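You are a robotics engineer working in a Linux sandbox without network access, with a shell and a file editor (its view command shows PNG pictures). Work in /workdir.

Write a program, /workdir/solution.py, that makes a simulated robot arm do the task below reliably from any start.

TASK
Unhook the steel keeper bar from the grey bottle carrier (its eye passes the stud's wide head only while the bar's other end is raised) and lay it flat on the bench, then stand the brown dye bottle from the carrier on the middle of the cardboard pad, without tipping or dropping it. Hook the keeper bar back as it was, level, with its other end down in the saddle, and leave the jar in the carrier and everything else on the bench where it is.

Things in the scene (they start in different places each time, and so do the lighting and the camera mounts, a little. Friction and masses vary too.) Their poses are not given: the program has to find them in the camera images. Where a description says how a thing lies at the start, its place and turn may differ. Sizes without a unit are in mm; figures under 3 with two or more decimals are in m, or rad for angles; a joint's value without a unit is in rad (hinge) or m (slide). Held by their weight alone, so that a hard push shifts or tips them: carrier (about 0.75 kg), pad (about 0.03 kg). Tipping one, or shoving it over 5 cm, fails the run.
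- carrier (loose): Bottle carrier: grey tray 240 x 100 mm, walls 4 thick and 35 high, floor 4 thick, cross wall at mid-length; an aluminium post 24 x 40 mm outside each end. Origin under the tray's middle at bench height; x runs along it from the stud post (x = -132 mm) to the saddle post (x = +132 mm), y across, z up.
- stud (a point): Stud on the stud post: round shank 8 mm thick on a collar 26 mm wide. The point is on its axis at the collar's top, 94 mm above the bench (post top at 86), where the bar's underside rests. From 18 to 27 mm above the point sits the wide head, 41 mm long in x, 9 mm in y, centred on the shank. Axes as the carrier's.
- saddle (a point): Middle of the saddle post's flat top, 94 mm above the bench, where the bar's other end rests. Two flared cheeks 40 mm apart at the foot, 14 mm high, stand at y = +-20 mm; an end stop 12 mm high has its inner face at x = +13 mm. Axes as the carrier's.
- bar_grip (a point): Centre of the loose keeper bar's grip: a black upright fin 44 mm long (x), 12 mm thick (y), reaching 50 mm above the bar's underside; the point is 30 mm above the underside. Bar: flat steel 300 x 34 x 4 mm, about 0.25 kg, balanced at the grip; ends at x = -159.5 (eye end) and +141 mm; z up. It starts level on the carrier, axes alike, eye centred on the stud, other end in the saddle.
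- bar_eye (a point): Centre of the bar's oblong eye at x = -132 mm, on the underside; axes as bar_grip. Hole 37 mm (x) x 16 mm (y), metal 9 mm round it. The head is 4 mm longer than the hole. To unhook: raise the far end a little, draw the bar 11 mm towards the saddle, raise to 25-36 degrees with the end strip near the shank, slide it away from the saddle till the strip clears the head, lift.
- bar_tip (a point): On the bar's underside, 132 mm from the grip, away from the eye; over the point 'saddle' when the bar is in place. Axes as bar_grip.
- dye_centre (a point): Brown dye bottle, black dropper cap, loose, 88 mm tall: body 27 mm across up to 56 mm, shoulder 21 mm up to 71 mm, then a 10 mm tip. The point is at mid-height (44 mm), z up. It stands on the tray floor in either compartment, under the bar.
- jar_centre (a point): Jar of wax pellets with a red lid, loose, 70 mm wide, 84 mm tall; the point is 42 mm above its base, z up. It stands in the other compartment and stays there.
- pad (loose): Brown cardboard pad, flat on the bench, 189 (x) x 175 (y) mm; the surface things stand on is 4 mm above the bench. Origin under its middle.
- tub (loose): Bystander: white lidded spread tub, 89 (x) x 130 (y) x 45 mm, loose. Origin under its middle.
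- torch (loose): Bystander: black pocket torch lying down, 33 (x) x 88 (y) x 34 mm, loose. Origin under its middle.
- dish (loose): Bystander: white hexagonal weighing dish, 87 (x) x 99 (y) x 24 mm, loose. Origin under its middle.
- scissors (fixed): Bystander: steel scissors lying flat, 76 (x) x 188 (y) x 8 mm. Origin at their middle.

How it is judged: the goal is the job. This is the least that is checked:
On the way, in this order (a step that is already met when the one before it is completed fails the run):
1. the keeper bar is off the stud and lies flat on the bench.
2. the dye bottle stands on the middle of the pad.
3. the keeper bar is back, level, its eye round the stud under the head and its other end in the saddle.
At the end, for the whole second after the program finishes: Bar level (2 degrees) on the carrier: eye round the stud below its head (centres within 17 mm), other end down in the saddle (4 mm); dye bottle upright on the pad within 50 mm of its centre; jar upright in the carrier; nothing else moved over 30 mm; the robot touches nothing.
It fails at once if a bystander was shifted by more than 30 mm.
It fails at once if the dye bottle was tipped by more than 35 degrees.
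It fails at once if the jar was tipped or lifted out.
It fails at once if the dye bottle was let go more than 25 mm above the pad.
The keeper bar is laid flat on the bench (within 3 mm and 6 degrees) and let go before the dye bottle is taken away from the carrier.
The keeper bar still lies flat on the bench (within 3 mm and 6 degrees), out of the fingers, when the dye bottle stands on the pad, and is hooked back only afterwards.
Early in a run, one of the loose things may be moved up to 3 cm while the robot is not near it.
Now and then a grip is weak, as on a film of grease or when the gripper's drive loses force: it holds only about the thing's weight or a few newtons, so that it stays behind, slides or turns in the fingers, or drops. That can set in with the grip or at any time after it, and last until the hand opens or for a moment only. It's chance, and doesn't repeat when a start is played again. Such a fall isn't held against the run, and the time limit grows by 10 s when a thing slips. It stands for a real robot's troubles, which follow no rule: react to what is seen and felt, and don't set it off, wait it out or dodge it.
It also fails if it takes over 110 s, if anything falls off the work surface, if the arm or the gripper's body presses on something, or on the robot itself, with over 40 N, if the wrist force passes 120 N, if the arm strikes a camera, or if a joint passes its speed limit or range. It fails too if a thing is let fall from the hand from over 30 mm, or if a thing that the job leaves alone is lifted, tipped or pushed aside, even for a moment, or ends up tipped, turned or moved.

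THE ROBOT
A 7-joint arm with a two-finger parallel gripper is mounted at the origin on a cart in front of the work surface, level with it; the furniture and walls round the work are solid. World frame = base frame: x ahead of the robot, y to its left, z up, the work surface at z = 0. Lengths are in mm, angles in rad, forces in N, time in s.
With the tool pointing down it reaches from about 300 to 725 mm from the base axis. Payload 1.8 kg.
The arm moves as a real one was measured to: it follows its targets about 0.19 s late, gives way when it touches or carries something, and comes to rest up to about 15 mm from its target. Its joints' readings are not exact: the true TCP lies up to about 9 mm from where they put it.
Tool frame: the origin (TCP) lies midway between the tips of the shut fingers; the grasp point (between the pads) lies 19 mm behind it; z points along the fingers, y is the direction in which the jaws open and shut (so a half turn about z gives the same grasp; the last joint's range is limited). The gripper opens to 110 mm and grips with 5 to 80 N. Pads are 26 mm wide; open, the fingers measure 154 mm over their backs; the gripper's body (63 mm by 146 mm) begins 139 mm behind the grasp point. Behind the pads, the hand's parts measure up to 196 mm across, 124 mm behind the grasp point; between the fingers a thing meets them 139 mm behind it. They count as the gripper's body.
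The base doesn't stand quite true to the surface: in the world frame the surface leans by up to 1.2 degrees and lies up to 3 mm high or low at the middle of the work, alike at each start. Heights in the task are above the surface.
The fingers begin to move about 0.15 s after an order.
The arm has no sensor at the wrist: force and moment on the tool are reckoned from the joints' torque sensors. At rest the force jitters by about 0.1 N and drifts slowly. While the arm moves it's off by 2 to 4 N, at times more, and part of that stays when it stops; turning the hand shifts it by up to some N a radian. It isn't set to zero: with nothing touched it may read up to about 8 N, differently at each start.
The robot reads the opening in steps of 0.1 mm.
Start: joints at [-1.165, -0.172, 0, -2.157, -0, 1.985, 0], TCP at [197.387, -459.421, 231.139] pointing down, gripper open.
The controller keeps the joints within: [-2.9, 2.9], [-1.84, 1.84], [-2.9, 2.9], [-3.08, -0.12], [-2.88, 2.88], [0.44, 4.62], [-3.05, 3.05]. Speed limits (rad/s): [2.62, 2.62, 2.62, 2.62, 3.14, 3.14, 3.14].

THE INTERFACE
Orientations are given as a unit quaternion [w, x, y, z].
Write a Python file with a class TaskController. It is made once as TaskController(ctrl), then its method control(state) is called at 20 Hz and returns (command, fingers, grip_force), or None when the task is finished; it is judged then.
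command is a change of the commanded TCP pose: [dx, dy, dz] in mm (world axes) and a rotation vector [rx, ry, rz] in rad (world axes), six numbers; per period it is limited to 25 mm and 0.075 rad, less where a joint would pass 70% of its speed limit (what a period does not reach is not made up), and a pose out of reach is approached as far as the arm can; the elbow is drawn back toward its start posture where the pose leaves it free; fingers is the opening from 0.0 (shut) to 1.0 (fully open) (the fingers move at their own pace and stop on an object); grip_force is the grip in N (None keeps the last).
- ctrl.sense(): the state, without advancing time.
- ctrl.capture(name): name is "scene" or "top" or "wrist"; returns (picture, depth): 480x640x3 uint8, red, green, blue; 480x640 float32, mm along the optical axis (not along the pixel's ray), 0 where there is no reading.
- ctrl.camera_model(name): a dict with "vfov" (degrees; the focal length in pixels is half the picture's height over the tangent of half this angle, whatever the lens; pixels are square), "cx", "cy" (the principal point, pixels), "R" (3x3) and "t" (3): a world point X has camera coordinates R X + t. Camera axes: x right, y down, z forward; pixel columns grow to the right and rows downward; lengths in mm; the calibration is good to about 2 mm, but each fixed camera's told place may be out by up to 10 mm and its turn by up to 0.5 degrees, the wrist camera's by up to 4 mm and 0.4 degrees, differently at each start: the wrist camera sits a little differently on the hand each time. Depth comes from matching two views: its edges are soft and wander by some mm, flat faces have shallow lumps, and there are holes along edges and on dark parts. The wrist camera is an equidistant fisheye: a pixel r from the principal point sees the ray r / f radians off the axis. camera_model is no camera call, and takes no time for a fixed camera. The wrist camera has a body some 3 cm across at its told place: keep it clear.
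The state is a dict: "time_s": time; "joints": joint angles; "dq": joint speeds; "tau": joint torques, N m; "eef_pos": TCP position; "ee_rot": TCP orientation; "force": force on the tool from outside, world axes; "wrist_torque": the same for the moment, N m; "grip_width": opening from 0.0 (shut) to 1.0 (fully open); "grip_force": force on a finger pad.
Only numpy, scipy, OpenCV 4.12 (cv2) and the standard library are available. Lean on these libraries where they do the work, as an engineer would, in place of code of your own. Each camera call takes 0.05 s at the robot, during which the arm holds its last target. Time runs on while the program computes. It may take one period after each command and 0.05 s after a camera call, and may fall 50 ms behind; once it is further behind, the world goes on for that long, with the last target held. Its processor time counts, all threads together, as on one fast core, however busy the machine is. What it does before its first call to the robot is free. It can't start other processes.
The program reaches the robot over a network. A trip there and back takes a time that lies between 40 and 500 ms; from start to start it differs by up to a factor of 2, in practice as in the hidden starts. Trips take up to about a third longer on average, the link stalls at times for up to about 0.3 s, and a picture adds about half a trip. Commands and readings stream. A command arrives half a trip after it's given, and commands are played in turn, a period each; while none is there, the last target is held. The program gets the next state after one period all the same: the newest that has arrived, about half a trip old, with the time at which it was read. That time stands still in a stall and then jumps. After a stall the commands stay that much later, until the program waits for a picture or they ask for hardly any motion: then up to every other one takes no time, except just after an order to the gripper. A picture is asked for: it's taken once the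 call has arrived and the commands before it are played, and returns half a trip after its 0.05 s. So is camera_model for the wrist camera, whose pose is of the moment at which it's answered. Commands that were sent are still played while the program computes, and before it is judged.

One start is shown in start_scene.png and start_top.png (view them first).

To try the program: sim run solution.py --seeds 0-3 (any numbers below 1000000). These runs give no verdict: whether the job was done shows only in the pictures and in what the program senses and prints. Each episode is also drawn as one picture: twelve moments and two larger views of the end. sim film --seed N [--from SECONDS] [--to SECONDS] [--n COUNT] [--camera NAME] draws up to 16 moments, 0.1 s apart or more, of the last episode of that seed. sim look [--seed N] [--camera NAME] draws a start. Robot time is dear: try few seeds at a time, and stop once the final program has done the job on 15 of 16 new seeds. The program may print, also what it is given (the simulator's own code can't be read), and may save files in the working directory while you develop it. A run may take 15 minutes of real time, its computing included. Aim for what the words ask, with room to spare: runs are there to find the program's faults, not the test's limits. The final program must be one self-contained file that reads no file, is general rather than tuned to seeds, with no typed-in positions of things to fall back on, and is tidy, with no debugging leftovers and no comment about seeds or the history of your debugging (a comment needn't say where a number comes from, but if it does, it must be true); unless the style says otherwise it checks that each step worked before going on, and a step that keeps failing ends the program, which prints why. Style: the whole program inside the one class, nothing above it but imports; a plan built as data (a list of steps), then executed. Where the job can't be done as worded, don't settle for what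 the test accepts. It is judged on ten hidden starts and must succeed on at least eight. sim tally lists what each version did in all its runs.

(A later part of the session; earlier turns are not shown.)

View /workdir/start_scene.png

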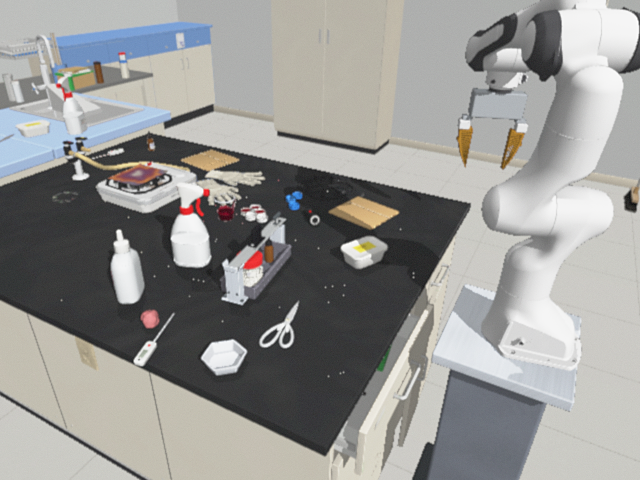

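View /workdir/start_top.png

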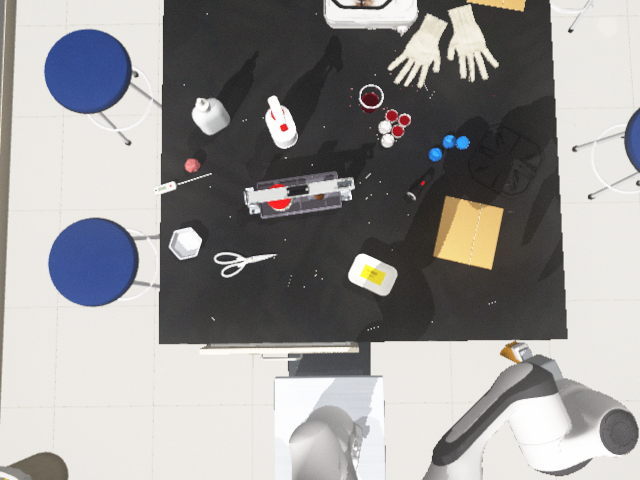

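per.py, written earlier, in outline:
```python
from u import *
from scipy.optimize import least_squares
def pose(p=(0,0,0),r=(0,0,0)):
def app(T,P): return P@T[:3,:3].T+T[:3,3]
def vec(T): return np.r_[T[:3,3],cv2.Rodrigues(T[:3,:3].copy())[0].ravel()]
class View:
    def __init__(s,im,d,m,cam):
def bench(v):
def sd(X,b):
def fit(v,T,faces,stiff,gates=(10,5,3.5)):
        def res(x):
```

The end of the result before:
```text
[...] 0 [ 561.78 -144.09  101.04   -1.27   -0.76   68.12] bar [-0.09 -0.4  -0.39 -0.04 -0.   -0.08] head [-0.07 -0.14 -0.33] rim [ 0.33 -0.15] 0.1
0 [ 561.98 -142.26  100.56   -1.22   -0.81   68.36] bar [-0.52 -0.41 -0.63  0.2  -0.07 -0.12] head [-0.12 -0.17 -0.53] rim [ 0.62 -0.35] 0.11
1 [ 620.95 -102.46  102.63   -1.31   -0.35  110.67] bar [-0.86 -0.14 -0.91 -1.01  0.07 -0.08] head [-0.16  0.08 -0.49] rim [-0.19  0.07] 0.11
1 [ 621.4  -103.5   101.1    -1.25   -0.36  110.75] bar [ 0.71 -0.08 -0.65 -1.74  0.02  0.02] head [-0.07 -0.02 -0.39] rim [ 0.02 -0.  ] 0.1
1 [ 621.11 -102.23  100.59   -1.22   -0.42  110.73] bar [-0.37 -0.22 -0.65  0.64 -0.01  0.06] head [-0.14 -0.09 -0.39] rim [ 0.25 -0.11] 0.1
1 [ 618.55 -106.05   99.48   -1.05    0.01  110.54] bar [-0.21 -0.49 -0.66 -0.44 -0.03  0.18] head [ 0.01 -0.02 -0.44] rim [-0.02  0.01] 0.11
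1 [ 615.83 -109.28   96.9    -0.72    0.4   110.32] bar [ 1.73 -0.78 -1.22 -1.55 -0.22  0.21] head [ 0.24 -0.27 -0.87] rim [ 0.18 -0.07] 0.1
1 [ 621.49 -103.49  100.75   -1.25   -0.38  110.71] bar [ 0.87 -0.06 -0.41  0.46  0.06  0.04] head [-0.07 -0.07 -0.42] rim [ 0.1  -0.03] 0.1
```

```bash
cd /workdir; cat > cal.py <<'E'
from per import *
D=pickle.load(open('d/cal.pk','rb'));seeds=sorted({d[0] for d in D});S=pose((-132,0,94))
def FK(q):
    p,R,_=fk(q);T=np.eye(4);T[:3,:3]=R;T[:3,3]=p;return T
ref={k:next(FK(d[1])@d[5]@d[3]@S for d in D if d[0]==k) for k in seeds}
def res(x,pr=True):
    o=[]
    for k,q,tau,C,B,M in D:
        y=x[8+12*seeds.index(k):][:12]
        T=FK(q+x[:7]+x[7]*tau*1e-4)@M@pose(y[:3],y[3:6])@C@S
        o.append(vec(inv(ref[k]@pose(y[6:9],y[9:]))@T)*[2,3,4,600,600,300])
    if not pr:return np.array(o)/[2,3,4,10,10,5]
    o+=[x[:7]/.02,x[7:8]]+[x[8+12*i:][:6]/[2,2,2,.004,.004,.004] for i in range(len(seeds))]
    return np.concatenate(o)
r=least_squares(res,np.zeros(8+12*len(seeds)),x_scale='jac');print(r.cost,r.x[:7]*57.3,r.x[7]);print(r.x[8:].reshape(-1,12)[:,:6]*[1,1,1,57,57,57]);print(res(r.x,False))
print(np.sqrt(np.diag(inv(r.jac.T@r.jac)))[:8]*57.3)
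E
python3 cal.py
```

```text
40.791481052329424 [ 0.    0.04 -0.85 -0.66  1.54 -0.31 -0.52] -0.1415158272489407
[[ 0.82 -3.16  2.74 -0.16  0.39  0.13]
 [ 1.19 -2.93  1.79  0.15  0.14 -0.04]]
[[ 0.75 -0.74  0.86 -0.07  0.31 -0.06]
 [-0.11  0.17 -0.2   0.    0.    0.03]
 [ 0.17  0.21 -0.21  0.01 -0.03 -0.  ]
 [-0.14  0.25 -0.27  0.01 -0.06 -0.02]
 [-0.53 -0.21  0.06  0.08 -0.24  0.05]
 [-0.12  0.33 -0.27  0.   -0.01 -0.05]
 [-0.02 -0.01  0.04 -0.03  0.03  0.06]
 [ 1.66  0.03  0.38 -0.01 -0.02  0.07]
 [-0.68  0.16 -0.08  0.    0.    0.03]
 [ 0.02 -0.02 -0.11 -0.01  0.   -0.02]
 [ 0.34 -0.05  0.08 -0.02 -0.01  0.01]
 [-0.45 -0.07  0.    0.05  0.01 -0.08]
 [-0.88 -0.04 -0.28 -0.01  0.02 -0.01]]
[ 1.15  0.21  0.28  0.23  0.09  0.17  0.21 29.34]
```

```bash
cd /workdir; cat > solution.py <<'E'
import collections
from types import SimpleNamespace

import cv2
import numpy as np
from scipy import ndimage
from scipy.optimize import brentq, least_squares
from scipy.spatial.transform import Rotation


class TaskController:
    """Unhooks the keeper bar, stands the dye bottle on the pad and hooks the bar back.

    Poses are 4x4 matrices in mm. The bar's frame has its origin on the underside, below the grip.
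    """

    # (step, method that does and checks it, step to resume at if it fails)
    PLAN = [
        ("survey the bench", "survey", "survey the bench"),
        ("grip the bar", "grip_bar", "grip the bar"),
        ("unhook the bar", "unhook_bar", "grip the bar"),
        ("lay the bar down", "lay_bar", "grip the bar"),
        ("pick the bottle up", "pick_bottle", "pick the bottle up"),
        ("stand the bottle on the pad", "place_bottle", "pick the bottle up"),
        ("grip the bar again", "grip_bar", "grip the bar again"),
        ("hook the bar", "hook_bar", "grip the bar again"),
    ]
    TRIES = 4

    # The arm: kinematics, and a model of its springy joints with dry friction (SI units).
    PERIOD = 0.05
    LINKS = [(0, 333, 0), (0, 0, -1), (0, 316, 1), (82.5, 0, 1), (-82.5, 384, -1), (0, 0, 1), (88, 0, 1)]
    TOOL_LENGTH, FLANGE_TO_TCP = 348.3, 0.2413
    JOINT_OFFSET = np.radians([0, 0, 0, 0, 0, 0, 0])
    JOINT_SPRING = np.diag([40.0, 30, 50, 25, 35, 25, 10])
    JOINT_DAMPER = np.diag([4.0, 6, 5, 5, 3, 2, 1])
    JOINT_INERTIA = np.diag([0.8, 0.8, 0.6, 0.5, 0.12, 0.12, 0.08])
    FLANGE_SPRING = np.diag([400.0, 400, 400, 15, 15, 15])
    FLANGE_DAMPER = np.diag([37.0, 37, 37, 2, 2, 2])
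    FLANGE_INERTIA = np.diag([0.7, 0.7, 0.7, 0, 0, 0])
    FRICTION = np.array([0.76, 1.05, 0.65, 0.86, 0.86, 0.76, 0.34])
    SPARE_TORQUE = np.array([0.09, 0.78, -0.07, 0, -0.02, 0.05, 0])
    ELBOW_PULL = 0.035 * np.array([0, 1, 1, 1, 1, 1, 0])
    LAGS = 18

    # Paces: (mm/s, rad/s, seconds over which corners are rounded)
    FAST, BRISK, GENTLE, FINE = (380, 1.0, 0.6), (170, 0.7, 0.45), (60, 0.3, 0.4), (20, 0.22, 0.4)

    # The bar's way off the stud: x and z of the eye's outer edge from the stud point, and tilt in degrees.
    HOOK_PATH = np.array([(-18.5, 0, 0), (-18.5, 3.5, 5), (-9.5, 5.5, 10), (-8, 8, 19), (-7.8, 10, 27),
                          (-7.8, 10, 35), (-28, 10, 35), (-28, 44, 35)], float)
    SEATED, DRAWN, RAISED, SLID, FREE = 0, 2, 5, 6, 7
    EYE_EDGE, STUD = (-150.5, 0, 0), (-132, 0, 94)
    BAR_WEIGHT, BAR_FORCE, BAR_GRIP_HEIGHT, CARRY_HEIGHT = 2.45, 60, 14, 150
    BOTTLE_WEIGHT, BOTTLE_FORCE, BOTTLE_GRIP_HEIGHT = 0.4, 25, 22

    # Upward faces: (height, outline as x0, x1, y0, y1, thickness allowed, areas to ignore)
    BAR_FACES = [(4, (-159.5, 141, -17, 17), 2, [(-155, -108, -12, 12), (-35, 45, -15, 15)]),
                 (9, (-31, 31, -12, 12), 2.5, [(-26, 50, -9, 9)])]
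    CARRIER_FACES = [(121, (-152.5, -111.5, -4.5, 4.5), 4, []),
                     (35, (-120, 120, 46, 50), 6, [(-140, -105, 0, 70), (105, 140, 0, 70), (-10, 10, 0, 70)]),
                     (35, (-120, 120, -50, -46), 6, [(-140, -105, -70, 0), (105, 140, -70, 0), (-10, 10, -70, 0)])]

    CELL = 5.0
    MAP_X, MAP_Y = np.arange(200, 1000, CELL), np.arange(-750, 750, CELL)

    class Failed(Exception):
        """A step did not have its effect."""

    def __init__(self, ctrl):
        cv2.setNumThreads(1)
        self.ctrl = ctrl
        self.routine = self.execute()
        self.opening, self.force, self.load = 110.0, self.BAR_FORCE, 0.0
        self.least_width = 0.0
        self.lenses = {}
        self.bench = np.eye(4)
        self.carrier = self.carrier_guess = self.bar = self.held = self.spot = self.bottle = None
        grid = self.grid
        self.bar_solid = np.vstack([grid(np.arange(-104, -36, 6), (-11, 0, 11), 4),
                                    grid(np.arange(52, 138, 6), (-11, 0, 11), 4),
                                    grid(np.arange(-156, -108, 4), (-13, 13), 4),
                                    grid(-155, (-8, -4, 0, 4, 8), 4),
                                    grid(np.arange(-18, 19, 3), (-2, 0, 2), 50)])
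        self.bar_clear = np.vstack([grid((-170, -167, -164), (-12, -6, 0, 6, 12), 4),
                                    grid(np.arange(-146, -116, 4), (-3, 3), 4)])
        self.carrier_solid = np.vstack([grid(np.arange(-150, -112, 3), (-2, 0, 2), 121),
                                        grid(np.arange(-110, 111, 20), (-48, 48), 34)])

    # ------------------------------------------------------------------ the plan

    def control(self, state):
        self.state = state
        return next(self.routine, None)

    def execute(self):
        self.start_servo()
        names = [name for name, _, _ in self.PLAN]
        failures = collections.Counter()
        index = 0
        while index < len(self.PLAN):
            name, method, resume = self.PLAN[index]
            try:
                yield from getattr(self, method)()
                index += 1
            except self.Failed as reason:
                failures[name] += 1
                print(f"{self.state['time_s']:.1f} s: could not {name}: {reason}")
                yield from self.let_go()
                if failures[name] == self.TRIES:
                    print(f"Stopping: '{name}' failed {self.TRIES} times.")
                    return
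                index = names.index(resume)
        print("Done: the bottle is on the pad and the bar is hooked back.")

    def survey(self):
        """Finds the carrier, the pad and the free bench from above, and trues the wrist camera."""
        yield from self.hold(0.05)
        view = self.look("top")
        self.map_bench(view)
        self.bar = self.rough_bar(view)
        self.pad = self.find_pad(view)
        self.true_wrist_camera()

    def grip_bar(self):
        """Grips the fin, wherever the bar lies, with the camera towards the eye."""
        self.opening = 60
        for height in (95, 170, 170):
            yield from self.travel(self.hand_over(self.bar @ self.pose((-20, 0, 0)), height))
            view = yield from self.wrist_view()
            found = self.find_bar(view, self.bar)
            self.opening = 110
            if found is not None:
                self.bar = found
                if found[:3, 0] @ self.goal[:3, 0] < -0.8:
                    break
        else:
            raise self.Failed("the bar is not in sight")
        if self.bar[2, 2] < 0.7:
            raise self.Failed("the bar lies on its side")
        if self.carrier is None:
            self.carrier = self.bar @ self.pose((0, 0, -self.STUD[2]))
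            self.find_carrier(view)
        self.bar = self.levelled(self.bar)
        grip = self.bar @ self.pose((0, 0, self.BAR_GRIP_HEIGHT), (0, np.pi, 0))
        self.opening = 40
        yield from self.move([grip @ self.pose((0, 0, -62)), grip], self.BRISK)
        yield from self.hold(0.3)
        yield from self.close(self.BAR_FORCE, 12)
        self.held = np.linalg.inv(self.goal) @ self.bar
        view = yield from self.wrist_view()
        self.see_held_bar(view)
        self.load = self.BAR_WEIGHT
        if self.near_stud():
            self.find_carrier(view)

    def unhook_bar(self):
        if not self.on_stud():
            return
        for stop in (self.DRAWN, self.RAISED, self.FREE):
            start = self.path_place()
            if start >= stop:
                continue
            yield from self.follow_path(range(start + 1, stop + 1))
            view = yield from self.wrist_view()
            slipped = self.see_held_bar(view)
            if stop != self.FREE:
                self.find_carrier(view)
            if slipped and self.on_stud():
                yield from self.seat_bar()
                raise self.Failed("the bar slipped in the fingers")
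        if self.on_stud():
            yield from self.seat_bar()
            raise self.Failed("the eye is still on the stud")

    def lay_bar(self):
        self.update_map(self.look("scene"))
        self.spot = self.choose_spot()
        yield from self.bar_to_bench()
        yield from self.let_go()
        view = yield from self.wrist_view()
        found = self.find_bar(view, self.bar)
        if found is None:
            raise self.Failed("the bar is not where it was laid")
        self.bar = found
        lie = np.linalg.inv(self.bench) @ found
        if abs(lie[2, 3]) > 2.5 or abs(lie[2, 0]) > np.radians(1.5) or abs(lie[2, 1]) > np.radians(6):
            raise self.Failed("the bar does not lie flat")

    def pick_bottle(self):
        self.opening = 52
        yield from self.travel(self.hand_over(self.carrier @ self.pose((self.bottle_side * 60 + 60, 0, 0)), 165))
        view = yield from self.wrist_view()
        self.find_carrier(view)
        self.bottle = self.find_bottle(view, self.carrier, (-116, 116, -46, 46))
        if self.bottle is None:
            raise self.Failed("the bottle is not in sight")
        grip = self.bottle @ self.pose((0, 0, self.BOTTLE_GRIP_HEIGHT), (0, np.pi, 0))
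        yield from self.move([grip @ self.pose((0, 0, -125)), grip], self.BRISK)
        yield from self.hold(0.3)
        yield from self.close(self.BOTTLE_FORCE, 27)
        self.held = np.linalg.inv(self.goal) @ self.bottle
        self.load = self.BOTTLE_WEIGHT
        yield from self.move([self.raised(self.goal, 15)], self.GENTLE)
        view = yield from self.wrist_view()
        if self.see_held_bottle(view):
            yield from self.touch_down(self.bottle)
            raise self.Failed("the bottle slipped in the fingers")

    def place_bottle(self):
        yaw = self.yaw(self.goal) + np.pi
        yield from self.carry(self.on_bench(*self.pad, yaw, 30), 145)
        view = yield from self.wrist_view()
        self.see_held_bottle(view)
        self.pad = self.find_pad(view, self.pad)
        self.bottle = self.on_bench(*self.pad, yaw, 4)
        yield from self.touch_down(self.bottle)
        yield from self.let_go()
        view = yield from self.wrist_view()
        if self.find_bottle(view, self.on_bench(*self.pad, yaw), (-40, 40, -40, 40)) is None:
            raise self.Failed("the bottle does not stand on the middle of the pad")

    def hook_bar(self):
        if not self.on_stud():
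            side = np.sign((np.linalg.inv(self.carrier) @ self.bar)[1, 3])
            beside = self.path_pose(self.FREE) @ self.pose((0, 32 * side, 0))
            yield from self.carry(beside, self.CARRY_HEIGHT)
            view = yield from self.wrist_view()
            if self.see_held_bar(view):
                yield from self.bar_to_bench()
                raise self.Failed("the bar slipped in the fingers")
            self.find_carrier(view)
            yield from self.move([self.path_pose(self.FREE)], self.GENTLE, self.held)
            yield from self.follow_path([self.SLID])
            view = yield from self.wrist_view()
            slipped = self.see_held_bar(view)
            self.find_carrier(view)
            if slipped or not self.on_stud():
                yield from self.follow_path([self.FREE])
                yield from self.bar_to_bench()
                raise self.Failed("the eye missed the stud")
        yield from self.seat_bar()
        yield from self.let_go()
        view = yield from self.wrist_view()
        self.find_carrier(view)
        found = self.find_bar(view, self.bar)
        if found is None:
            raise self.Failed("the bar is not on the carrier")
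        self.bar = found
        lie = np.linalg.inv(self.carrier) @ found
        eye, tip = self.apply(lie, np.array([(-132, 0, 0), (132, 0, 0)])) - [self.STUD, (132, 0, 94)]
        if abs(eye[0]) > 15 or max(abs(eye[1]), abs(tip[1])) > 6 or max(abs(eye[2]), abs(tip[2])) > 3:
            raise self.Failed("the bar is not down on the collar and in the saddle")

    # ------------------------------------------------------------------ handling

    def path_pose(self, index):
        x, z, tilt = self.HOOK_PATH[index]
        edge = self.pose(np.add(self.STUD, (x, 0, z)), (0, -np.radians(tilt), 0))
        return self.carrier @ edge @ self.pose(np.negative(self.EYE_EDGE))

    def eye_place(self):
        """The eye's outer edge from the stud point, and the bar's tilt in degrees."""
        lie = np.linalg.inv(self.carrier) @ self.bar
        return self.apply(lie, np.array(self.EYE_EDGE)) - self.STUD, np.degrees(np.arcsin(lie[2, 0]))

    def near_stud(self):
        return np.linalg.norm(self.eye_place()[0]) < 70

    def on_stud(self):
        (x, y, z), _ = self.eye_place()
        return -42 < x < 0 and abs(y) < 9 and -12 < z < 25

    def path_place(self):
        """Index of the point on the hook path that the bar can go to directly."""
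        (x, _, z), tilt = self.eye_place()
        if x + 37 * np.cos(np.radians(tilt)) < 21 and z + 37 * np.sin(np.radians(tilt)) > 22:
            return self.SLID if x < -20 else self.RAISED
        return int(np.argmin(np.linalg.norm(self.HOOK_PATH[:self.SLID] - (x, z, tilt), axis=1)))

    def follow_path(self, indices):
        edge = self.pose(self.EYE_EDGE)
        yield from self.move([self.path_pose(i) @ edge for i in indices], self.FINE, self.held @ edge)
        self.bar = self.goal @ self.held

    def seat_bar(self):
        """Works the bar, its eye on the stud, down to its resting place."""
        start = self.path_place()
        if start > self.DRAWN:
            yield from self.follow_path(range(start, self.DRAWN - 1, -1))
            view = yield from self.wrist_view()
            self.see_held_bar(view)
            self.find_carrier(view)
        if start > self.SEATED:
            yield from self.follow_path([self.SEATED + 1])
        self.bar = self.path_pose(self.SEATED)
        yield from self.touch_down(self.bar)

    def bar_to_bench(self):
        yield from self.carry(self.on_bench(*self.spot, 22), self.CARRY_HEIGHT)
        view = yield from self.wrist_view()
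        self.see_held_bar(view)
        self.bar = self.on_bench(*self.spot)
        yield from self.touch_down(self.bar)

    def carry(self, target, height):
        """Takes the held thing to a pose, crossing the bench no lower than the given height."""
        start = self.goal @ self.held
        ends = [self.raised(pose, max(0, height - self.height(pose))) for pose in (start, target)]
        yield from self.move([ends[0], ends[1], target], self.BRISK, self.held)

    def touch_down(self, pose):
        """Lowers the held thing onto its support and lets the arm's spring take up the last bit."""
        yield from self.move([self.raised(pose, 4)], self.GENTLE, self.held)
        self.correcting = False
        yield from self.move([self.raised(pose, -1.5)], self.FINE, self.held)
        self.load = 0.0
        yield from self.hold(0.25)

    def close(self, force, thickness):
        self.correcting = False
        self.opening, self.force = 0.0, force
        widths = []
        for _ in range(50):
            yield from self.hold(self.PERIOD)
            widths.append(self.width)
            if len(widths) > 3 and np.ptp(widths[-3:]) < 0.3 and self.width < thickness + 6:
                break
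        if abs(self.width - thickness) > 5:
            raise self.Failed(f"the fingers closed to {self.width:.0f} mm instead of {thickness} mm")
        self.least_width = thickness / 2
        self.rest_here()

    def let_go(self):
        """Opens the fingers and draws them back clear of what they held."""
        self.least_width, self.load, self.held = 0.0, 0.0, None
        if self.opening > 0:
            return
        self.opening = max(self.width, 12) + 30
        for _ in range(40):
            yield from self.hold(self.PERIOD)
            if self.width > self.opening - 24:
                break
        self.correcting = True
        yield from self.move([self.goal @ self.pose((0, 0, -85))], self.BRISK)

    def travel(self, target):
        """Takes the empty hand to a pose, above everything on the way."""
        far = np.linalg.norm(target[:2, 3] - self.goal[:2, 3]) > 40
        ends = [self.raised(pose, far * max(0, 175 - self.height(pose))) for pose in (self.goal, target)]
        yield from self.move([*ends, target], self.FAST)

    # ------------------------------------------------------------------ motion

    def move(self, poses, pace, frame=np.eye(4)):
        """Takes a frame fixed in the hand smoothly through the poses."""
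        speed, turn_rate, rounding = pace
        self.path_start = start = self.goal @ frame
        knots = np.array([np.r_[pose[:3, 3], self.turn(start, pose)] for pose in [start, *poses]])
        legs = np.diff(knots, axis=0)
        spans = np.maximum(np.linalg.norm(legs[:, :3], axis=1) / speed,
                           np.linalg.norm(legs[:, 3:], axis=1) / turn_rate)
        times = np.r_[0, np.cumsum(spans + 1e-6)]
        window = np.hanning(round(rounding / self.PERIOD) + 2)[1:-1]
        ticks = np.arange(2 - len(window), np.ceil(times[-1] / self.PERIOD) + len(window)) * self.PERIOD
        track = [np.convolve(np.interp(ticks, times, column), window / window.sum(), "valid") for column in knots.T]
        for point in np.transpose(track):
            pose = self.pose(point[:3], point[3:])
            pose[:3, :3] = pose[:3, :3] @ start[:3, :3]
            self.goal = pose @ np.linalg.inv(frame)
            yield self.servo()

    def hold(self, seconds):
        for _ in range(round(seconds / self.PERIOD)):
            yield self.servo()

    def start_servo(self):
        self.home = np.array(self.state["joints"], float)
        self.commanded, self.modelled = self.home.copy(), self.home.copy()
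        self.last_step, self.rub, self.weight = np.zeros(7), np.zeros(7), 0.0
        self.lag_cost = np.zeros(self.LAGS)
        self.rest_here()

    def rest_here(self):
        """Makes the pose at which the arm has come to rest its goal."""
        self.history = np.tile(self.modelled, (self.LAGS, 1))
        self.misfit = self.state["joints"] - self.modelled
        self.goal = self.kinematics(self.state["joints"] + self.JOINT_OFFSET)[0]
        self.correcting = True

    def servo(self):
        """One period's command: the target that pulls the modelled arm to the goal against its friction."""
        if self.width < self.least_width:
            raise self.Failed("it dropped out of the fingers")
        pose, jacobian = self.kinematics(self.modelled + self.misfit + self.JOINT_OFFSET)
        self.correct_model(jacobian)
        pose, jacobian = self.kinematics(self.modelled + self.misfit + self.JOINT_OFFSET)
        error = np.r_[(self.goal[:3, 3] - pose[:3, 3]) / 1000, self.turn(pose, self.goal)]
        reach = np.linalg.pinv(jacobian, 1e-2) @ error
        reach /= max(1, np.abs(reach).max() / 0.075)
        self.weight += np.clip(self.load - self.weight, -0.5, 0.5)

        flange = jacobian.copy()
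        flange[:3] -= self.FLANGE_TO_TCP * np.cross(jacobian[3:].T, pose[:3, 2]).T
        give = np.linalg.inv(self.JOINT_SPRING + flange.T @ self.FLANGE_SPRING @ flange)
        damper = (self.JOINT_DAMPER + flange.T @ self.FLANGE_DAMPER @ flange) / self.PERIOD
        inertia = (self.JOINT_INERTIA + flange.T @ self.FLANGE_INERTIA @ flange) / self.PERIOD ** 2
        steady = self.weight * jacobian[2] - self.SPARE_TORQUE
        old_pose, old_jacobian = self.kinematics(self.commanded)
        elbow = np.linalg.svd(old_jacobian)[2][-1]
        free = np.linalg.svd(jacobian)[2][-1]
        free *= np.sign(free @ elbow)
        drift = elbow @ (self.ELBOW_PULL * (self.home - self.commanded))

        def outcome(swing):
            step = reach + swing * free
            rub = np.clip(self.rub + step / 0.0007, -1, 1)
            torque = steady + self.FRICTION * rub + damper @ step + inertia @ (step - self.last_step)
            return step, rub, self.modelled + step + give @ torque - self.commanded

        # The elbow's swing is the robot controller's choice, so find the one that it will make.
        swing = brentq(lambda swing: elbow @ outcome(swing)[2] - drift, -2, 2, xtol=1e-6)
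        self.last_step, self.rub, change = outcome(swing)
        self.modelled = self.modelled + self.last_step
        self.history = np.vstack([self.modelled, self.history[:-1]])
        motion = old_jacobian @ change
        change /= max(1, np.abs(change).max() / 0.085, np.linalg.norm(motion[:3]) / 0.0235,
                      np.linalg.norm(motion[3:]) / 0.07)
        self.commanded = self.commanded + change
        new_pose = self.kinematics(self.commanded)[0]
        command = np.r_[new_pose[:3, 3] - old_pose[:3, 3], self.turn(old_pose, new_pose)]
        return command, self.opening / 110, self.force

    def correct_model(self, jacobian):
        """Compares the readings with what the model expected when they were taken."""
        to_mm = jacobian * np.array([1000, 1000, 1000, 150, 150, 150])[:, None]
        surprises = self.state["joints"] - self.misfit - self.history
        self.lag_cost = 0.9 * self.lag_cost + np.linalg.norm(surprises @ to_mm.T, axis=1)
        lag = int(np.argmin(self.lag_cost[:-1]))
        speed = np.linalg.norm(to_mm @ (self.history[lag] - self.history[lag + 1])) / self.PERIOD
        if self.correcting:
            self.misfit = self.misfit + surprises[lag] * 0.2 / (1 + (speed / 35) ** 2)
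            self.misfit /= max(1, np.linalg.norm(to_mm @ self.misfit) / 8)

    @property
    def width(self):
        return self.state["grip_width"] * 110

    def kinematics(self, joints):
        """TCP pose in mm and its Jacobian in m."""
        pose, axes, origins = np.eye(4), [], []
        for (a, d, twist), angle in zip(self.LINKS, joints):
            c, s, flat = np.cos(angle), np.sin(angle), 1 - abs(twist)
            pose = pose @ np.array([[c, -s, 0, a], [s * flat, c * flat, -twist, -d * twist],
                                    [s * twist, c * twist, flat, d * flat], [0, 0, 0, 1]])
            axes.append(pose[:3, 2].copy())
            origins.append(pose[:3, 3].copy())
        pose[:3, 3] += self.TOOL_LENGTH * pose[:3, 2]
        return pose, np.vstack([np.cross(axes, pose[:3, 3] - np.array(origins)).T / 1000, np.transpose(axes)])

    # ------------------------------------------------------------------ cameras

    def lens(self, name):
        """A camera's rays and its pose: in the world if fixed, in the hand for the wrist camera."""
        if name not in self.lenses:
            model = self.ctrl.camera_model(name)
            focal = 240 / np.tan(np.radians(model["vfov"]) / 2)
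            rows, columns = np.mgrid[:480, :640]
            plane = np.dstack([columns - model["cx"], rows - model["cy"]]) / focal
            mount = np.eye(4)
            mount[:3, :3], mount[:3, 3] = model["R"], model["t"]
            mount = np.linalg.inv(mount)
            if name == "wrist":
                angle = np.linalg.norm(plane, axis=2, keepdims=True) + 1e-9
                plane *= np.tan(angle) / angle
                mount = np.linalg.inv(self.kinematics(self.ctrl.sense()["joints"])[0]) @ mount
            self.lenses[name] = SimpleNamespace(
                focal=focal, centre=np.array([model["cx"], model["cy"]]), mount=mount, fisheye=name == "wrist",
                rays=np.dstack([plane, np.ones((480, 640))]).astype(np.float32))
        return self.lenses[name]

    def look(self, name):
        """A picture with its points in the world, the depth's soft edges made sharp."""
        lens = self.lens(name)
        colour, depth = self.ctrl.capture(name)
        self.state = self.ctrl.sense()
        self.rest_here()
        seen, block = depth > 0, np.ones((5, 5), np.uint8)
        far, near = cv2.dilate(depth, block), cv2.erode(np.where(seen, depth, np.float32(1e5)), block)
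        if lens.fisheye:
            depth = np.where(seen & (far - near > 8), np.where(depth - near < far - depth, near, far), depth)
        pose = self.goal @ lens.mount if lens.fisheye else lens.mount
        points = cv2.transform(lens.rays * depth[..., None], pose[:3])
        return SimpleNamespace(lens=lens, pose=pose, colour=colour, hsv=cv2.cvtColor(colour, cv2.COLOR_RGB2HSV),
                               depth=depth, seen=seen, points=points)

    def wrist_view(self):
        yield from self.hold(0.2)
        view = self.look("wrist")
        self.bench = self.fit_bench(view, view.pose[:2, 3], 300)
        return view

    def true_wrist_camera(self):
        """Shifts the camera's told place so that the open fingers are seen where they are."""
        view = self.look("wrist")
        x, y, z = self.local(view, self.goal)[view.seen].T
        inner = (z > -60) & (z < -20) & (np.abs(x) < 5) & (np.abs(np.abs(y) - self.width / 2) < 8)
        sides = [y[inner & (y * sign > 0)] for sign in (-1, 1)]
        if min(map(len, sides)) < 30:
            raise self.Failed("the wrist camera does not see the fingers")
        view.lens.mount[1, 3] -= np.mean([np.median(side) for side in sides])

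    @staticmethod
    def local(view, frame):
        return cv2.transform(view.points, np.linalg.inv(frame)[:3])

    def pixels(self, view, points):
        """Row, column and depth of world points; the depth is NaN outside the picture."""
        inside = self.apply(np.linalg.inv(view.pose), points)
        plane = inside[..., :2] / inside[..., 2:]
        if view.lens.fisheye:
            radius = np.linalg.norm(plane, axis=-1, keepdims=True) + 1e-9
            plane = plane * np.arctan(radius) / radius
        exact = np.rint(plane * view.lens.focal + view.lens.centre).astype(int)
        pixel = np.clip(exact, 0, (639, 479))
        return pixel[..., 1], pixel[..., 0], np.where((pixel == exact).all(-1), inside[..., 2], np.nan)

    def sightings(self, view, poses, samples, slack=2.5):
        """For each pose and sample: +1 if a surface is seen there, -1 if seen through, 0 if hidden."""
        poses = np.asarray(poses)
        rows, columns, depth = self.pixels(view, samples @ poses[:, :3, :3].transpose(0, 2, 1) + poses[:, None, :3, 3])
        beyond = view.depth[rows, columns] - depth
        return (np.abs(beyond) <= slack).astype(int) - (beyond > slack)

    def fit_bench(self, view, centre, radius):
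        points = view.points[::4, ::4][view.seen[::4, ::4] & (view.hsv[::4, ::4, 2] < 110)].astype(float)
        points = points[(np.abs(points[:, 2]) < 35) & (np.linalg.norm(points[:, :2] - centre, axis=1) < radius)]
        if len(points) < 200:
            raise self.Failed("the bench is not in sight")
        terms, keep = np.c_[points[:, :2], np.ones(len(points))], slice(None)
        for band in (12, 6, 3, 2.5, 2.5):
            slope_x, slope_y, level = plane = np.linalg.lstsq(terms[keep], points[keep, 2], rcond=None)[0]
            keep = np.abs(terms @ plane - points[:, 2]) < band
        return self.pose((0, 0, level), (slope_y, -slope_x, 0))

    def fit_faces(self, view, guess, faces, stiffness, usable):
        """Refines a pose: surface must be seen inside each face's outline and lower things round it."""
        cloud = self.local(view, guess)
        camera = self.apply(np.linalg.inv(guess), view.pose[:3, 3])

        def crossing(points, eye, level):
            return eye + (points - eye) * ((level - eye[2]) / (points[:, 2] - eye[2]))[:, None]

        nearby = []
        for level, (x0, x1, y0, y1), _, _ in faces:
            area = self.grid(np.linspace(x0 - 10, x1 + 10, 12), (y0 - 10, y1 + 10), level)
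            rows, columns, _ = self.pixels(view, self.apply(guess, area))
            box = np.s_[rows.min():rows.max() + 1, columns.min():columns.max() + 1]
            points = cloud[box][usable[box]].astype(float)
            nearby.append(points[points[:, 2] < level + 15])

        shift = np.zeros(6)
        for gate in (6, 3.5):
            back, groups = np.linalg.inv(self.pose(shift[:3], shift[3:])), []
            for (level, outline, slack, ignored), points in zip(faces, nearby):
                moved = self.apply(back, points)
                hits = crossing(moved, self.apply(back, camera), level)
                outside, rise = self.outside(hits, outline), moved[:, 2] - level
                counts = np.all([self.outside(hits, area) > 0 for area in ignored] + [rise < gate + slack], axis=0)
                edge = counts & (rise < slack) & (np.abs(outside) < gate)
                flat = points[counts & (outside < -2) & (np.abs(rise) < gate)]
                groups.append((level, outline, points[edge], np.where(rise[edge] > -slack, 1, -1),
                               flat[::1 + len(flat) // 400]))

            def residuals(shift):
                back = np.linalg.inv(self.pose(shift[:3], shift[3:]))
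                parts = [shift * stiffness]
                for level, outline, edge, sign, flat in groups:
                    hits = crossing(self.apply(back, edge), self.apply(back, camera), level)
                    parts += [np.maximum(0, 1 + sign * self.outside(hits, outline)),
                              self.apply(back, flat)[:, 2] - level]
                return np.concatenate(parts)

            shift = least_squares(residuals, shift, x_scale=[1, 1, 1, 0.01, 0.01, 0.01], loss="soft_l1",
                                  max_nfev=12, xtol=1e-3, ftol=1e-4).x
        return guess @ self.pose(shift[:3], shift[3:])

    # ------------------------------------------------------------------ finding things

    def rough_bar(self, view):
        """The hooked bar as seen from above: a long strip at its height, the stud's head at one end."""
        cloud = self.local(view, view.bench)
        high = view.seen & (cloud[..., 2] > 70) & (cloud[..., 2] < 160)
        count, labels = cv2.connectedComponents(cv2.morphologyEx(high.astype(np.uint8), cv2.MORPH_CLOSE, None))
        for label in np.flatnonzero(np.bincount(labels[high], minlength=count) > 400):
            points = cloud[high & (labels == label)]
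            mean = points[:, :2].mean(0)
            axes = np.linalg.svd(points[:, :2] - mean, full_matrices=False)[2]
            along, across = axes @ (points[:, :2] - mean).T
            if not (270 < np.ptp(along) < 350 and np.ptp(across) < 110 and np.linalg.norm(mean) < 800):
                continue
            middle = (along.min() + along.max()) / 2
            ends = [np.abs((along - middle) * sign - 122) < 14 for sign in (-1, 1)]
            tops = [np.percentile(points[end, 2], 85) for end in ends]
            direction = axes[0] * (1 if tops[0] > tops[1] else -1)
            centre = mean + axes[0] * middle + axes[1] * np.mean([across[end].mean() for end in ends]) + 5 * direction
            return self.on_bench(*centre, np.arctan2(direction[1], direction[0]), self.STUD[2])
        raise self.Failed("the carrier is not in sight")

    def bar_guesses(self, view):
        """Poses along every smooth, bright strip that is as wide as the bar."""
        points, depth = view.points[::2, ::2], view.depth[::2, ::2]
        rough = cv2.morphologyEx(cv2.medianBlur(np.ascontiguousarray(depth), 3), cv2.MORPH_GRADIENT, None)
        steel = view.seen[::2, ::2] & (rough < 5) & (view.hsv[::2, ::2, 1] < 70) & (view.hsv[::2, ::2, 2] > 85)
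        _, labels, stats, _ = cv2.connectedComponentsWithStats(steel.astype(np.uint8), connectivity=4)
        guesses = []
        for label in np.flatnonzero(stats[1:, cv2.CC_STAT_AREA] > 120) + 1:
            strip = points[labels == label].astype(float)
            mean = strip.mean(0)
            _, spread, axes = np.linalg.svd((strip - mean) / np.sqrt(len(strip)), full_matrices=False)
            if spread[0] < 14 or not 5.5 < spread[1] < 13 or spread[2] > 2.5:
                continue
            up = axes[2] * np.sign(axes[2] @ (view.pose[:3, 3] - mean))
            for along in (axes[0], -axes[0]):
                frame = np.eye(4)
                frame[:3] = np.c_[along, np.cross(up, along), up, mean - 4 * up]
                guesses += [frame @ self.pose((x, 0, 0)) for x in np.arange(-130, 150, 3)]
        return guesses

    def find_bar(self, view, expected):
        """The bar's pose, or None."""
        guesses = [expected, *self.bar_guesses(view)]
        scores = (self.sightings(view, guesses, self.bar_solid).sum(1)
                  - self.sightings(view, guesses, self.bar_clear).sum(1))
        scores[0] += 15
        best = int(np.argmax(scores))
        roll_stiffness = 10 if best else 1e4
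        pose = self.fit_faces(view, guesses[best], self.BAR_FACES, [0.1, 0.1, 0.1, roll_stiffness, 10, 10], view.seen)
        seen = self.sightings(view, [pose], self.bar_solid)
        return pose if (seen > 0).sum() > max(30, 5 * (seen < 0).sum()) else None

    def see_held_bar(self, view):
        """Measures how the bar sits in the fingers; True if it has slipped."""
        expected = self.goal @ self.held
        found = self.find_bar(view, expected)
        self.bar = expected if found is None else found
        if found is None:
            raise self.Failed("the bar is not seen in the fingers")
        self.held = np.linalg.inv(self.goal) @ found
        slip = np.linalg.inv(expected) @ found
        return np.linalg.norm(slip[:3, 3]) > 5 or abs(slip[2, 0]) > np.radians(4)

    def find_carrier(self, view):
        """Updates the carrier's pose from the stud's head and the tray's rim."""
        stud = self.pose(self.STUD)
        x, y = self.apply(np.linalg.inv(self.bench) @ self.carrier, np.array(self.STUD))[:2]
        level = self.on_bench(x, y, self.yaw(self.carrier), self.STUD[2])
        shifts = sorted(self.grid(np.arange(-21, 22, 3), np.arange(-21, 22, 3), (-0.06, -0.03, 0, 0.03, 0.06)),
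                        key=np.linalg.norm)
        guesses = [level @ self.pose((x, y, 0), (0, 0, yaw)) @ np.linalg.inv(stud) for x, y, yaw in shifts]
        guess = guesses[np.argmax(self.sightings(view, guesses, self.carrier_solid, 4).sum(1))]
        on_bar = self.local(view, self.bar)
        steel = (np.abs(on_bar[..., 2] - 3) < 4) & (self.outside(on_bar, (-159.5, 141, -17, 17)) < 2)
        steel &= (self.outside(on_bar, (-150.5, -113.5, -8, 8)) > -2) & (self.height(self.bar) > 130)
        pose = self.fit_faces(view, guess, self.CARRIER_FACES, [0.1, 0.1, 0.1, 1e5, 1e5, 10], view.seen & ~steel)
        seen = self.sightings(view, [pose], self.carrier_solid, 4)
        if (seen > 0).sum() < max(15, 2 * (seen < 0).sum()):
            raise self.Failed("the stud is not in sight")
        self.carrier = pose
        lid = view.seen & (view.hsv[..., 1] > 130) & ((view.hsv[..., 0] < 6) | (view.hsv[..., 0] > 172))
        lid = self.local(view, pose)[lid]
        lid = lid[self.outside(lid, (-120, 120, -50, 50)) < 0]
        if len(lid) > 30:
            self.bottle_side = -np.sign(np.median(lid[:, 0]))

    def find_bottle(self, view, frame, area):
        """The base of the bottle standing in an area of a frame on the bench, or None."""
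        cloud = self.local(view, frame)
        tall = view.seen & (self.outside(cloud, area) < 0) & (cloud[..., 2] > 68) & (cloud[..., 2] < 98)
        count, labels = cv2.connectedComponents(cv2.dilate(tall.astype(np.uint8), None))
        for label in np.argsort(-np.bincount(labels[tall], minlength=count))[:count - 1]:
            points = cloud[tall & (labels == label)]
            centre, radius = cv2.minEnclosingCircle(np.ascontiguousarray(points[:, :2]))
            if len(points) > 60 and 7 < radius < 16 and points[:, 2].max() > 84:
                return frame @ self.pose((*centre, 4))
        return None

    def see_held_bottle(self, view):
        """Measures how high the bottle sits in the fingers; True if it has slipped."""
        cloud = self.local(view, self.goal @ self.held)[view.seen]
        cloud = cloud[(self.outside(cloud, (-25, 25, -7, 7)) < 0) & (cloud[:, 2] > 15) & (cloud[:, 2] < 105)]
        if len(cloud) < 50:
            raise self.Failed("the bottle is not seen in the fingers")
        sunk = 88 - np.sort(cloud[:, 2])[-30]
        if abs(sunk) > 2.5:
            self.held = self.held @ self.pose((0, 0, -sunk))
        return sunk > 6

    def find_pad(self, view, near=None):
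        """The pad's middle on the bench: where a rectangle of its size best covers the cardboard seen."""
        bench = self.bench if near is not None else view.bench
        step, half = (2.5, 170) if near is not None else (5.0, 120)
        cloud = self.local(view, bench)
        card = (view.hsv[..., 0] > 8) & (view.hsv[..., 0] < 35) & (view.hsv[..., 1] > 50) & (view.hsv[..., 2] > 70)
        low = view.seen & (np.abs(cloud[..., 2]) < 14)
        if near is None:
            within = card & low & (np.linalg.norm(cloud[..., :2], axis=2) < 900)
            _, labels = cv2.connectedComponents(cv2.dilate(within.astype(np.uint8), None))
            if within.sum() < 1500:
                raise self.Failed("the pad is not in sight")
            near = cloud[within & (labels == np.bincount(labels[within]).argmax())][:, :2].mean(0)
            half = 170
        span = np.arange(-half, half + 1, step)
        rows, columns, depth = self.pixels(view, self.apply(bench, self.grid(near[0] + span, near[1] + span, 4)))
        votes = np.where(card, 1, -1)[rows, columns] * low[rows, columns] * np.isfinite(depth)
        votes = votes.reshape(len(span), -1).astype(np.float32)
        best = (-np.inf, None)
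        for yaw in np.radians(np.arange(0, 180, 3)):
            shape = self.footprint(189, 175, yaw, step).astype(np.float32)
            _, score, _, (column, row) = cv2.minMaxLoc(cv2.filter2D(votes, -1, shape, borderType=cv2.BORDER_CONSTANT))
            best = max(best, (score, (near[0] + span[row], near[1] + span[column])))
        if best[0] * step ** 2 < 0.3 * 189 * 175:
            raise self.Failed("the pad is not in sight")
        return best[1]

    # ------------------------------------------------------------------ free room on the bench

    def map_bench(self, view):
        """Maps the bare bench, and the things tall enough to meet the hand's body."""
        view.bench = self.bench = self.fit_bench(view, (600, 0), 450)
        cloud = self.local(view, view.bench)
        uneven = ~view.seen | (np.abs(cloud[..., 2]) > 7)
        _, labels, stats, _ = cv2.connectedComponentsWithStats((view.hsv[..., 2] > 105).astype(np.uint8))
        bright = (labels > 0) & (stats[labels, cv2.CC_STAT_AREA] > 25)
        taken = bright | (cv2.medianBlur(uneven.astype(np.uint8), 5) > 0)
        rows, columns, depth = self.pixels(view, self.apply(view.bench, self.grid(self.MAP_X, self.MAP_Y, 0)))
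        self.taken = (taken[rows, columns] | np.isnan(depth)).reshape(len(self.MAP_X), -1)
        self.tall = self.cell_counts(cloud[view.seen & (cloud[..., 2] > 155) & (cloud[..., 0] > 450)]) > 1

    def update_map(self, view):
        """Adds what has been moved since the survey."""
        cloud = self.local(view, self.fit_bench(view, (600, 0), 450))
        sharp = view.seen & (cv2.morphologyEx(view.depth, cv2.MORPH_GRADIENT, None) < 25)
        standing = (cloud[..., 2] > 12) & (cloud[..., 2] < 60)
        coloured = (np.abs(cloud[..., 2]) < 12) & (view.hsv[..., 1] > 70) & (view.hsv[..., 2] > 105)
        marks = cv2.medianBlur((sharp & (standing | coloured)).astype(np.uint8), 3) > 0
        self.taken |= self.cell_counts(cloud[marks & sharp]) > 0

    def cell_counts(self, points):
        edges = [np.r_[axis, axis[-1] + self.CELL] - self.CELL / 2 for axis in (self.MAP_X, self.MAP_Y)]
        return np.histogram2d(points[:, 0], points[:, 1], edges)[0]

    def choose_spot(self):
        """x, y and yaw for the bar: clear of everything, in easy reach and near the carrier."""
        room = (ndimage.distance_transform_edt(~self.taken) * self.CELL).astype(np.float32)
        headroom = ndimage.distance_transform_edt(~self.tall) * self.CELL if self.tall.any() else np.inf
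        x, y = np.meshgrid(self.MAP_X, self.MAP_Y, indexing="ij")
        radius = np.hypot(x, y)
        way = np.hypot(x - self.carrier[0, 3], y - self.carrier[1, 3])
        allowed = (radius > 340) & (radius < 700) & (headroom > 140)
        best = (-np.inf,)
        for turn in np.radians(np.arange(-60, 61, 6)):
            yaw = self.yaw(self.carrier) + turn
            clear = cv2.erode(room, self.footprint(300, 1, yaw, self.CELL)) - 17
            clear = np.minimum(clear, room - 35)
            merit = np.minimum(clear, 40) - 0.06 * way - 10 * abs(turn) - 0.15 * np.maximum(0, 400 - radius)
            merit[~allowed | (clear < 8)] = -np.inf
            cell = np.unravel_index(merit.argmax(), merit.shape)
            best = max(best, (merit[cell], x[cell] + 9 * np.cos(yaw), y[cell] + 9 * np.sin(yaw), yaw))
        if best[0] == -np.inf:
            raise self.Failed("there is no room for the bar on the bench")
        return best[1:]

    @staticmethod
    def footprint(length, width, yaw, cell):
        """A turned rectangle as a mask with x down the rows."""
        reach = int(np.hypot(length, width) / 2 / cell) + 1
        x, y = np.mgrid[-reach:reach + 1, -reach:reach + 1] * cell
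        along, across = x * np.cos(yaw) + y * np.sin(yaw), y * np.cos(yaw) - x * np.sin(yaw)
        return ((np.abs(along) <= length / 2) & (np.abs(across) <= max(width, cell) / 2)).astype(np.uint8)

    # ------------------------------------------------------------------ geometry

    @staticmethod
    def pose(place=(0, 0, 0), turn=(0, 0, 0)):
        pose = np.eye(4)
        pose[:3, :3], pose[:3, 3] = cv2.Rodrigues(np.array(turn, float))[0], place
        return pose

    @staticmethod
    def apply(pose, points):
        return points @ pose[:3, :3].T + pose[:3, 3]

    @staticmethod
    def turn(start, end):
        return Rotation.from_matrix(end[:3, :3] @ start[:3, :3].T).as_rotvec()

    @staticmethod
    def yaw(pose):
        return np.arctan2(pose[1, 0], pose[0, 0])

    @staticmethod
    def grid(xs, ys, zs):
        return np.stack(np.meshgrid(xs, ys, zs, indexing="ij"), -1).reshape(-1, 3).astype(float)

    @staticmethod
    def outside(points, outline):
        """How far points lie outside a rectangle; negative inside."""
        x, y, (x0, x1, y0, y1) = points[..., 0], points[..., 1], outline
        return np.maximum(np.maximum(x0 - x, x - x1), np.maximum(y0 - y, y - y1))

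    def on_bench(self, x, y, yaw, height=0):
        return self.bench @ self.pose((x, y, height), (0, 0, yaw))

    def height(self, pose):
        return (np.linalg.inv(self.bench) @ pose)[2, 3]

    def raised(self, pose, lift):
        return self.pose(self.bench[:3, 2] * lift) @ pose

    def hand_over(self, pose, lift):
        """The hand pointing down above a pose, its camera towards that pose's -x."""
        x, y, z = (np.linalg.inv(self.bench) @ pose)[:3, 3]
        return self.on_bench(x, y, self.yaw(pose), z + lift) @ self.pose(turn=(0, np.pi, 0))

    def levelled(self, bar):
        """The bar's pose without a roll that is too small to be measured."""
        roll = np.arcsin((np.linalg.inv(self.bench) @ bar)[2, 1])
        return bar @ self.pose(turn=(-roll, 0, 0)) if abs(roll) < np.radians(5) else bar
E
cat > wrap.txt <<'E'

import pickle, glob, time, traceback, os
Base=TaskController
class TaskController(Base):
    def __init__(s,ctrl):
        super().__init__(ctrl); s.log=[]; s.pics=[]; s.tag=''
        cap=ctrl.capture
    def look(s,name):
        class C:
            def __getattr__(c,k): return getattr(real,k)
            def capture(c,n):
                c.r=real.capture(n); return c.r
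        real=s.ctrl; s.ctrl=c=C()
        try: v=super().look(name)
        finally: s.ctrl=real
        s.pics.append(dict(name=name,im=c.r[0],d=c.r[1],st=s.state,mount=v.lens.mount.copy(),focal=v.lens.focal,centre=v.lens.centre,bar=s.bar,held=s.held,carrier=s.carrier,tag=s.tag))
        return v
    def control(s,st):
        try: r=super().control(st)
        except Exception: print(traceback.format_exc()); r=None
        s.log.append(dict(st=s.state,goal=s.goal,lag=int(np.argmin(s.lag_cost)),qc=s.commanded,qm=s.modelled,mis=s.misfit,cmd=r,tag=s.tag))
        if r is None or (st['time_s']>107 and not hasattr(s,'sv')):
            s.sv=1; fn='d/r%d.pk'%int(time.time()*1000%1e9); print(fn)
            pickle.dump((s.log,s.pics,{k:getattr(s,k,None) for k in ('taken','tall','spot','pad')}),open(fn,'wb'))
        return r
    def say(s,*a): print('%.1f'%s.state['time_s'],*a)
    def f(s,T): return np.r_[T[:3,3],np.degrees(s.turn(np.eye(4),T))].round(1).tolist()
    def see_held_bar(s,v):
        h=s.held; r=super().see_held_bar(v); s.say('held d',s.f(np.linalg.inv(h)@s.held),'abs',s.f(s.pose(turn=(0,np.pi,0))@s.held),r); return r
    def see_held_bottle(s,v):
        h=s.held; r=super().see_held_bottle(v); s.say('bottle d',s.f(np.linalg.inv(h)@s.held),r); return r
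    def find_carrier(s,v):
        c=s.carrier; super().find_carrier(v); S=s.pose(s.STUD); e,t=s.eye_place()
        s.say('stud d',s.f(np.linalg.inv(c@S)@s.carrier@S),'eye',e.round(1).tolist(),round(t,1))
for _n in {p[1] for p in Base.PLAN}:
    def _mk(n):
        def g(s):
            s.tag=n; s.say('==',n); yield from getattr(Base,n)(s)
        return g
    setattr(TaskController,_n,_mk(_n))
E
cat > calrun.txt <<'E'
def calib(s):
    s.opening=110; B=s.bar; P=s.pose
    def at(yaw,tilt,roll,dist,off=(-60,0,0)):
        return B@P(off)@P(turn=(0,0,yaw))@P(turn=(0,-tilt,0))@P(turn=(roll,0,0))@P((30,0,dist),(0,np.pi,0))
    for a in [(0,0,0,110),(0,.6,0,150),(0,-.35,0,150),(0,0,.4,130),(0,0,-.3,130),(0,0,0,220),(.8,0,0,130),(-.8,0,0,130),(-1.5,0,0,130),(-2.3,0,0,140),(-3,0,0,150),(-1.5,.3,0,140),(0,0,0,150,(-60,150,0)),(0,0,0,150,(-200,0,0)),(0,.3,0,130),(0,0,0,100)]:
        yield from s.move([at(*a)],s.BRISK); yield from s.hold(.3); yield from s.wrist_view()
    s.carrier=B@P((0,0,-94+90)); s.held=P((0,0,14),(0,np.pi,0)); s.tag='path'
    yield from s.move([s.path_pose(0)],s.BRISK,s.held); yield from s.wrist_view()
    for r in ([1,2],[3,4,5],[6,7],[6],[5,4,3,2],[1,0]):
        yield from s.follow_path(r); yield from s.wrist_view()
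TaskController.calib=calib
TaskController.PLAN=[Base.PLAN[0],('c','calib','c')]
E
cat solution.py wrap.txt calrun.txt > dev.py; sim run dev.py --seeds 3
```

```text
seed 3: ran (73.23 s, 0.22 s of it while the program computed)
  peaks (forces smoothed over 0.04 s; joint_speed as a share of its limit): {'wrist_N': 7.79, 'joint_speed': 0.7}
  printed:
    0.0 == survey
    Done: the bottle is on the pad and the bar is hooked back.
    d/r217764777.pk
seed 3 drawn, picture: /workdir/pics/film_5_3.png
1 run
```

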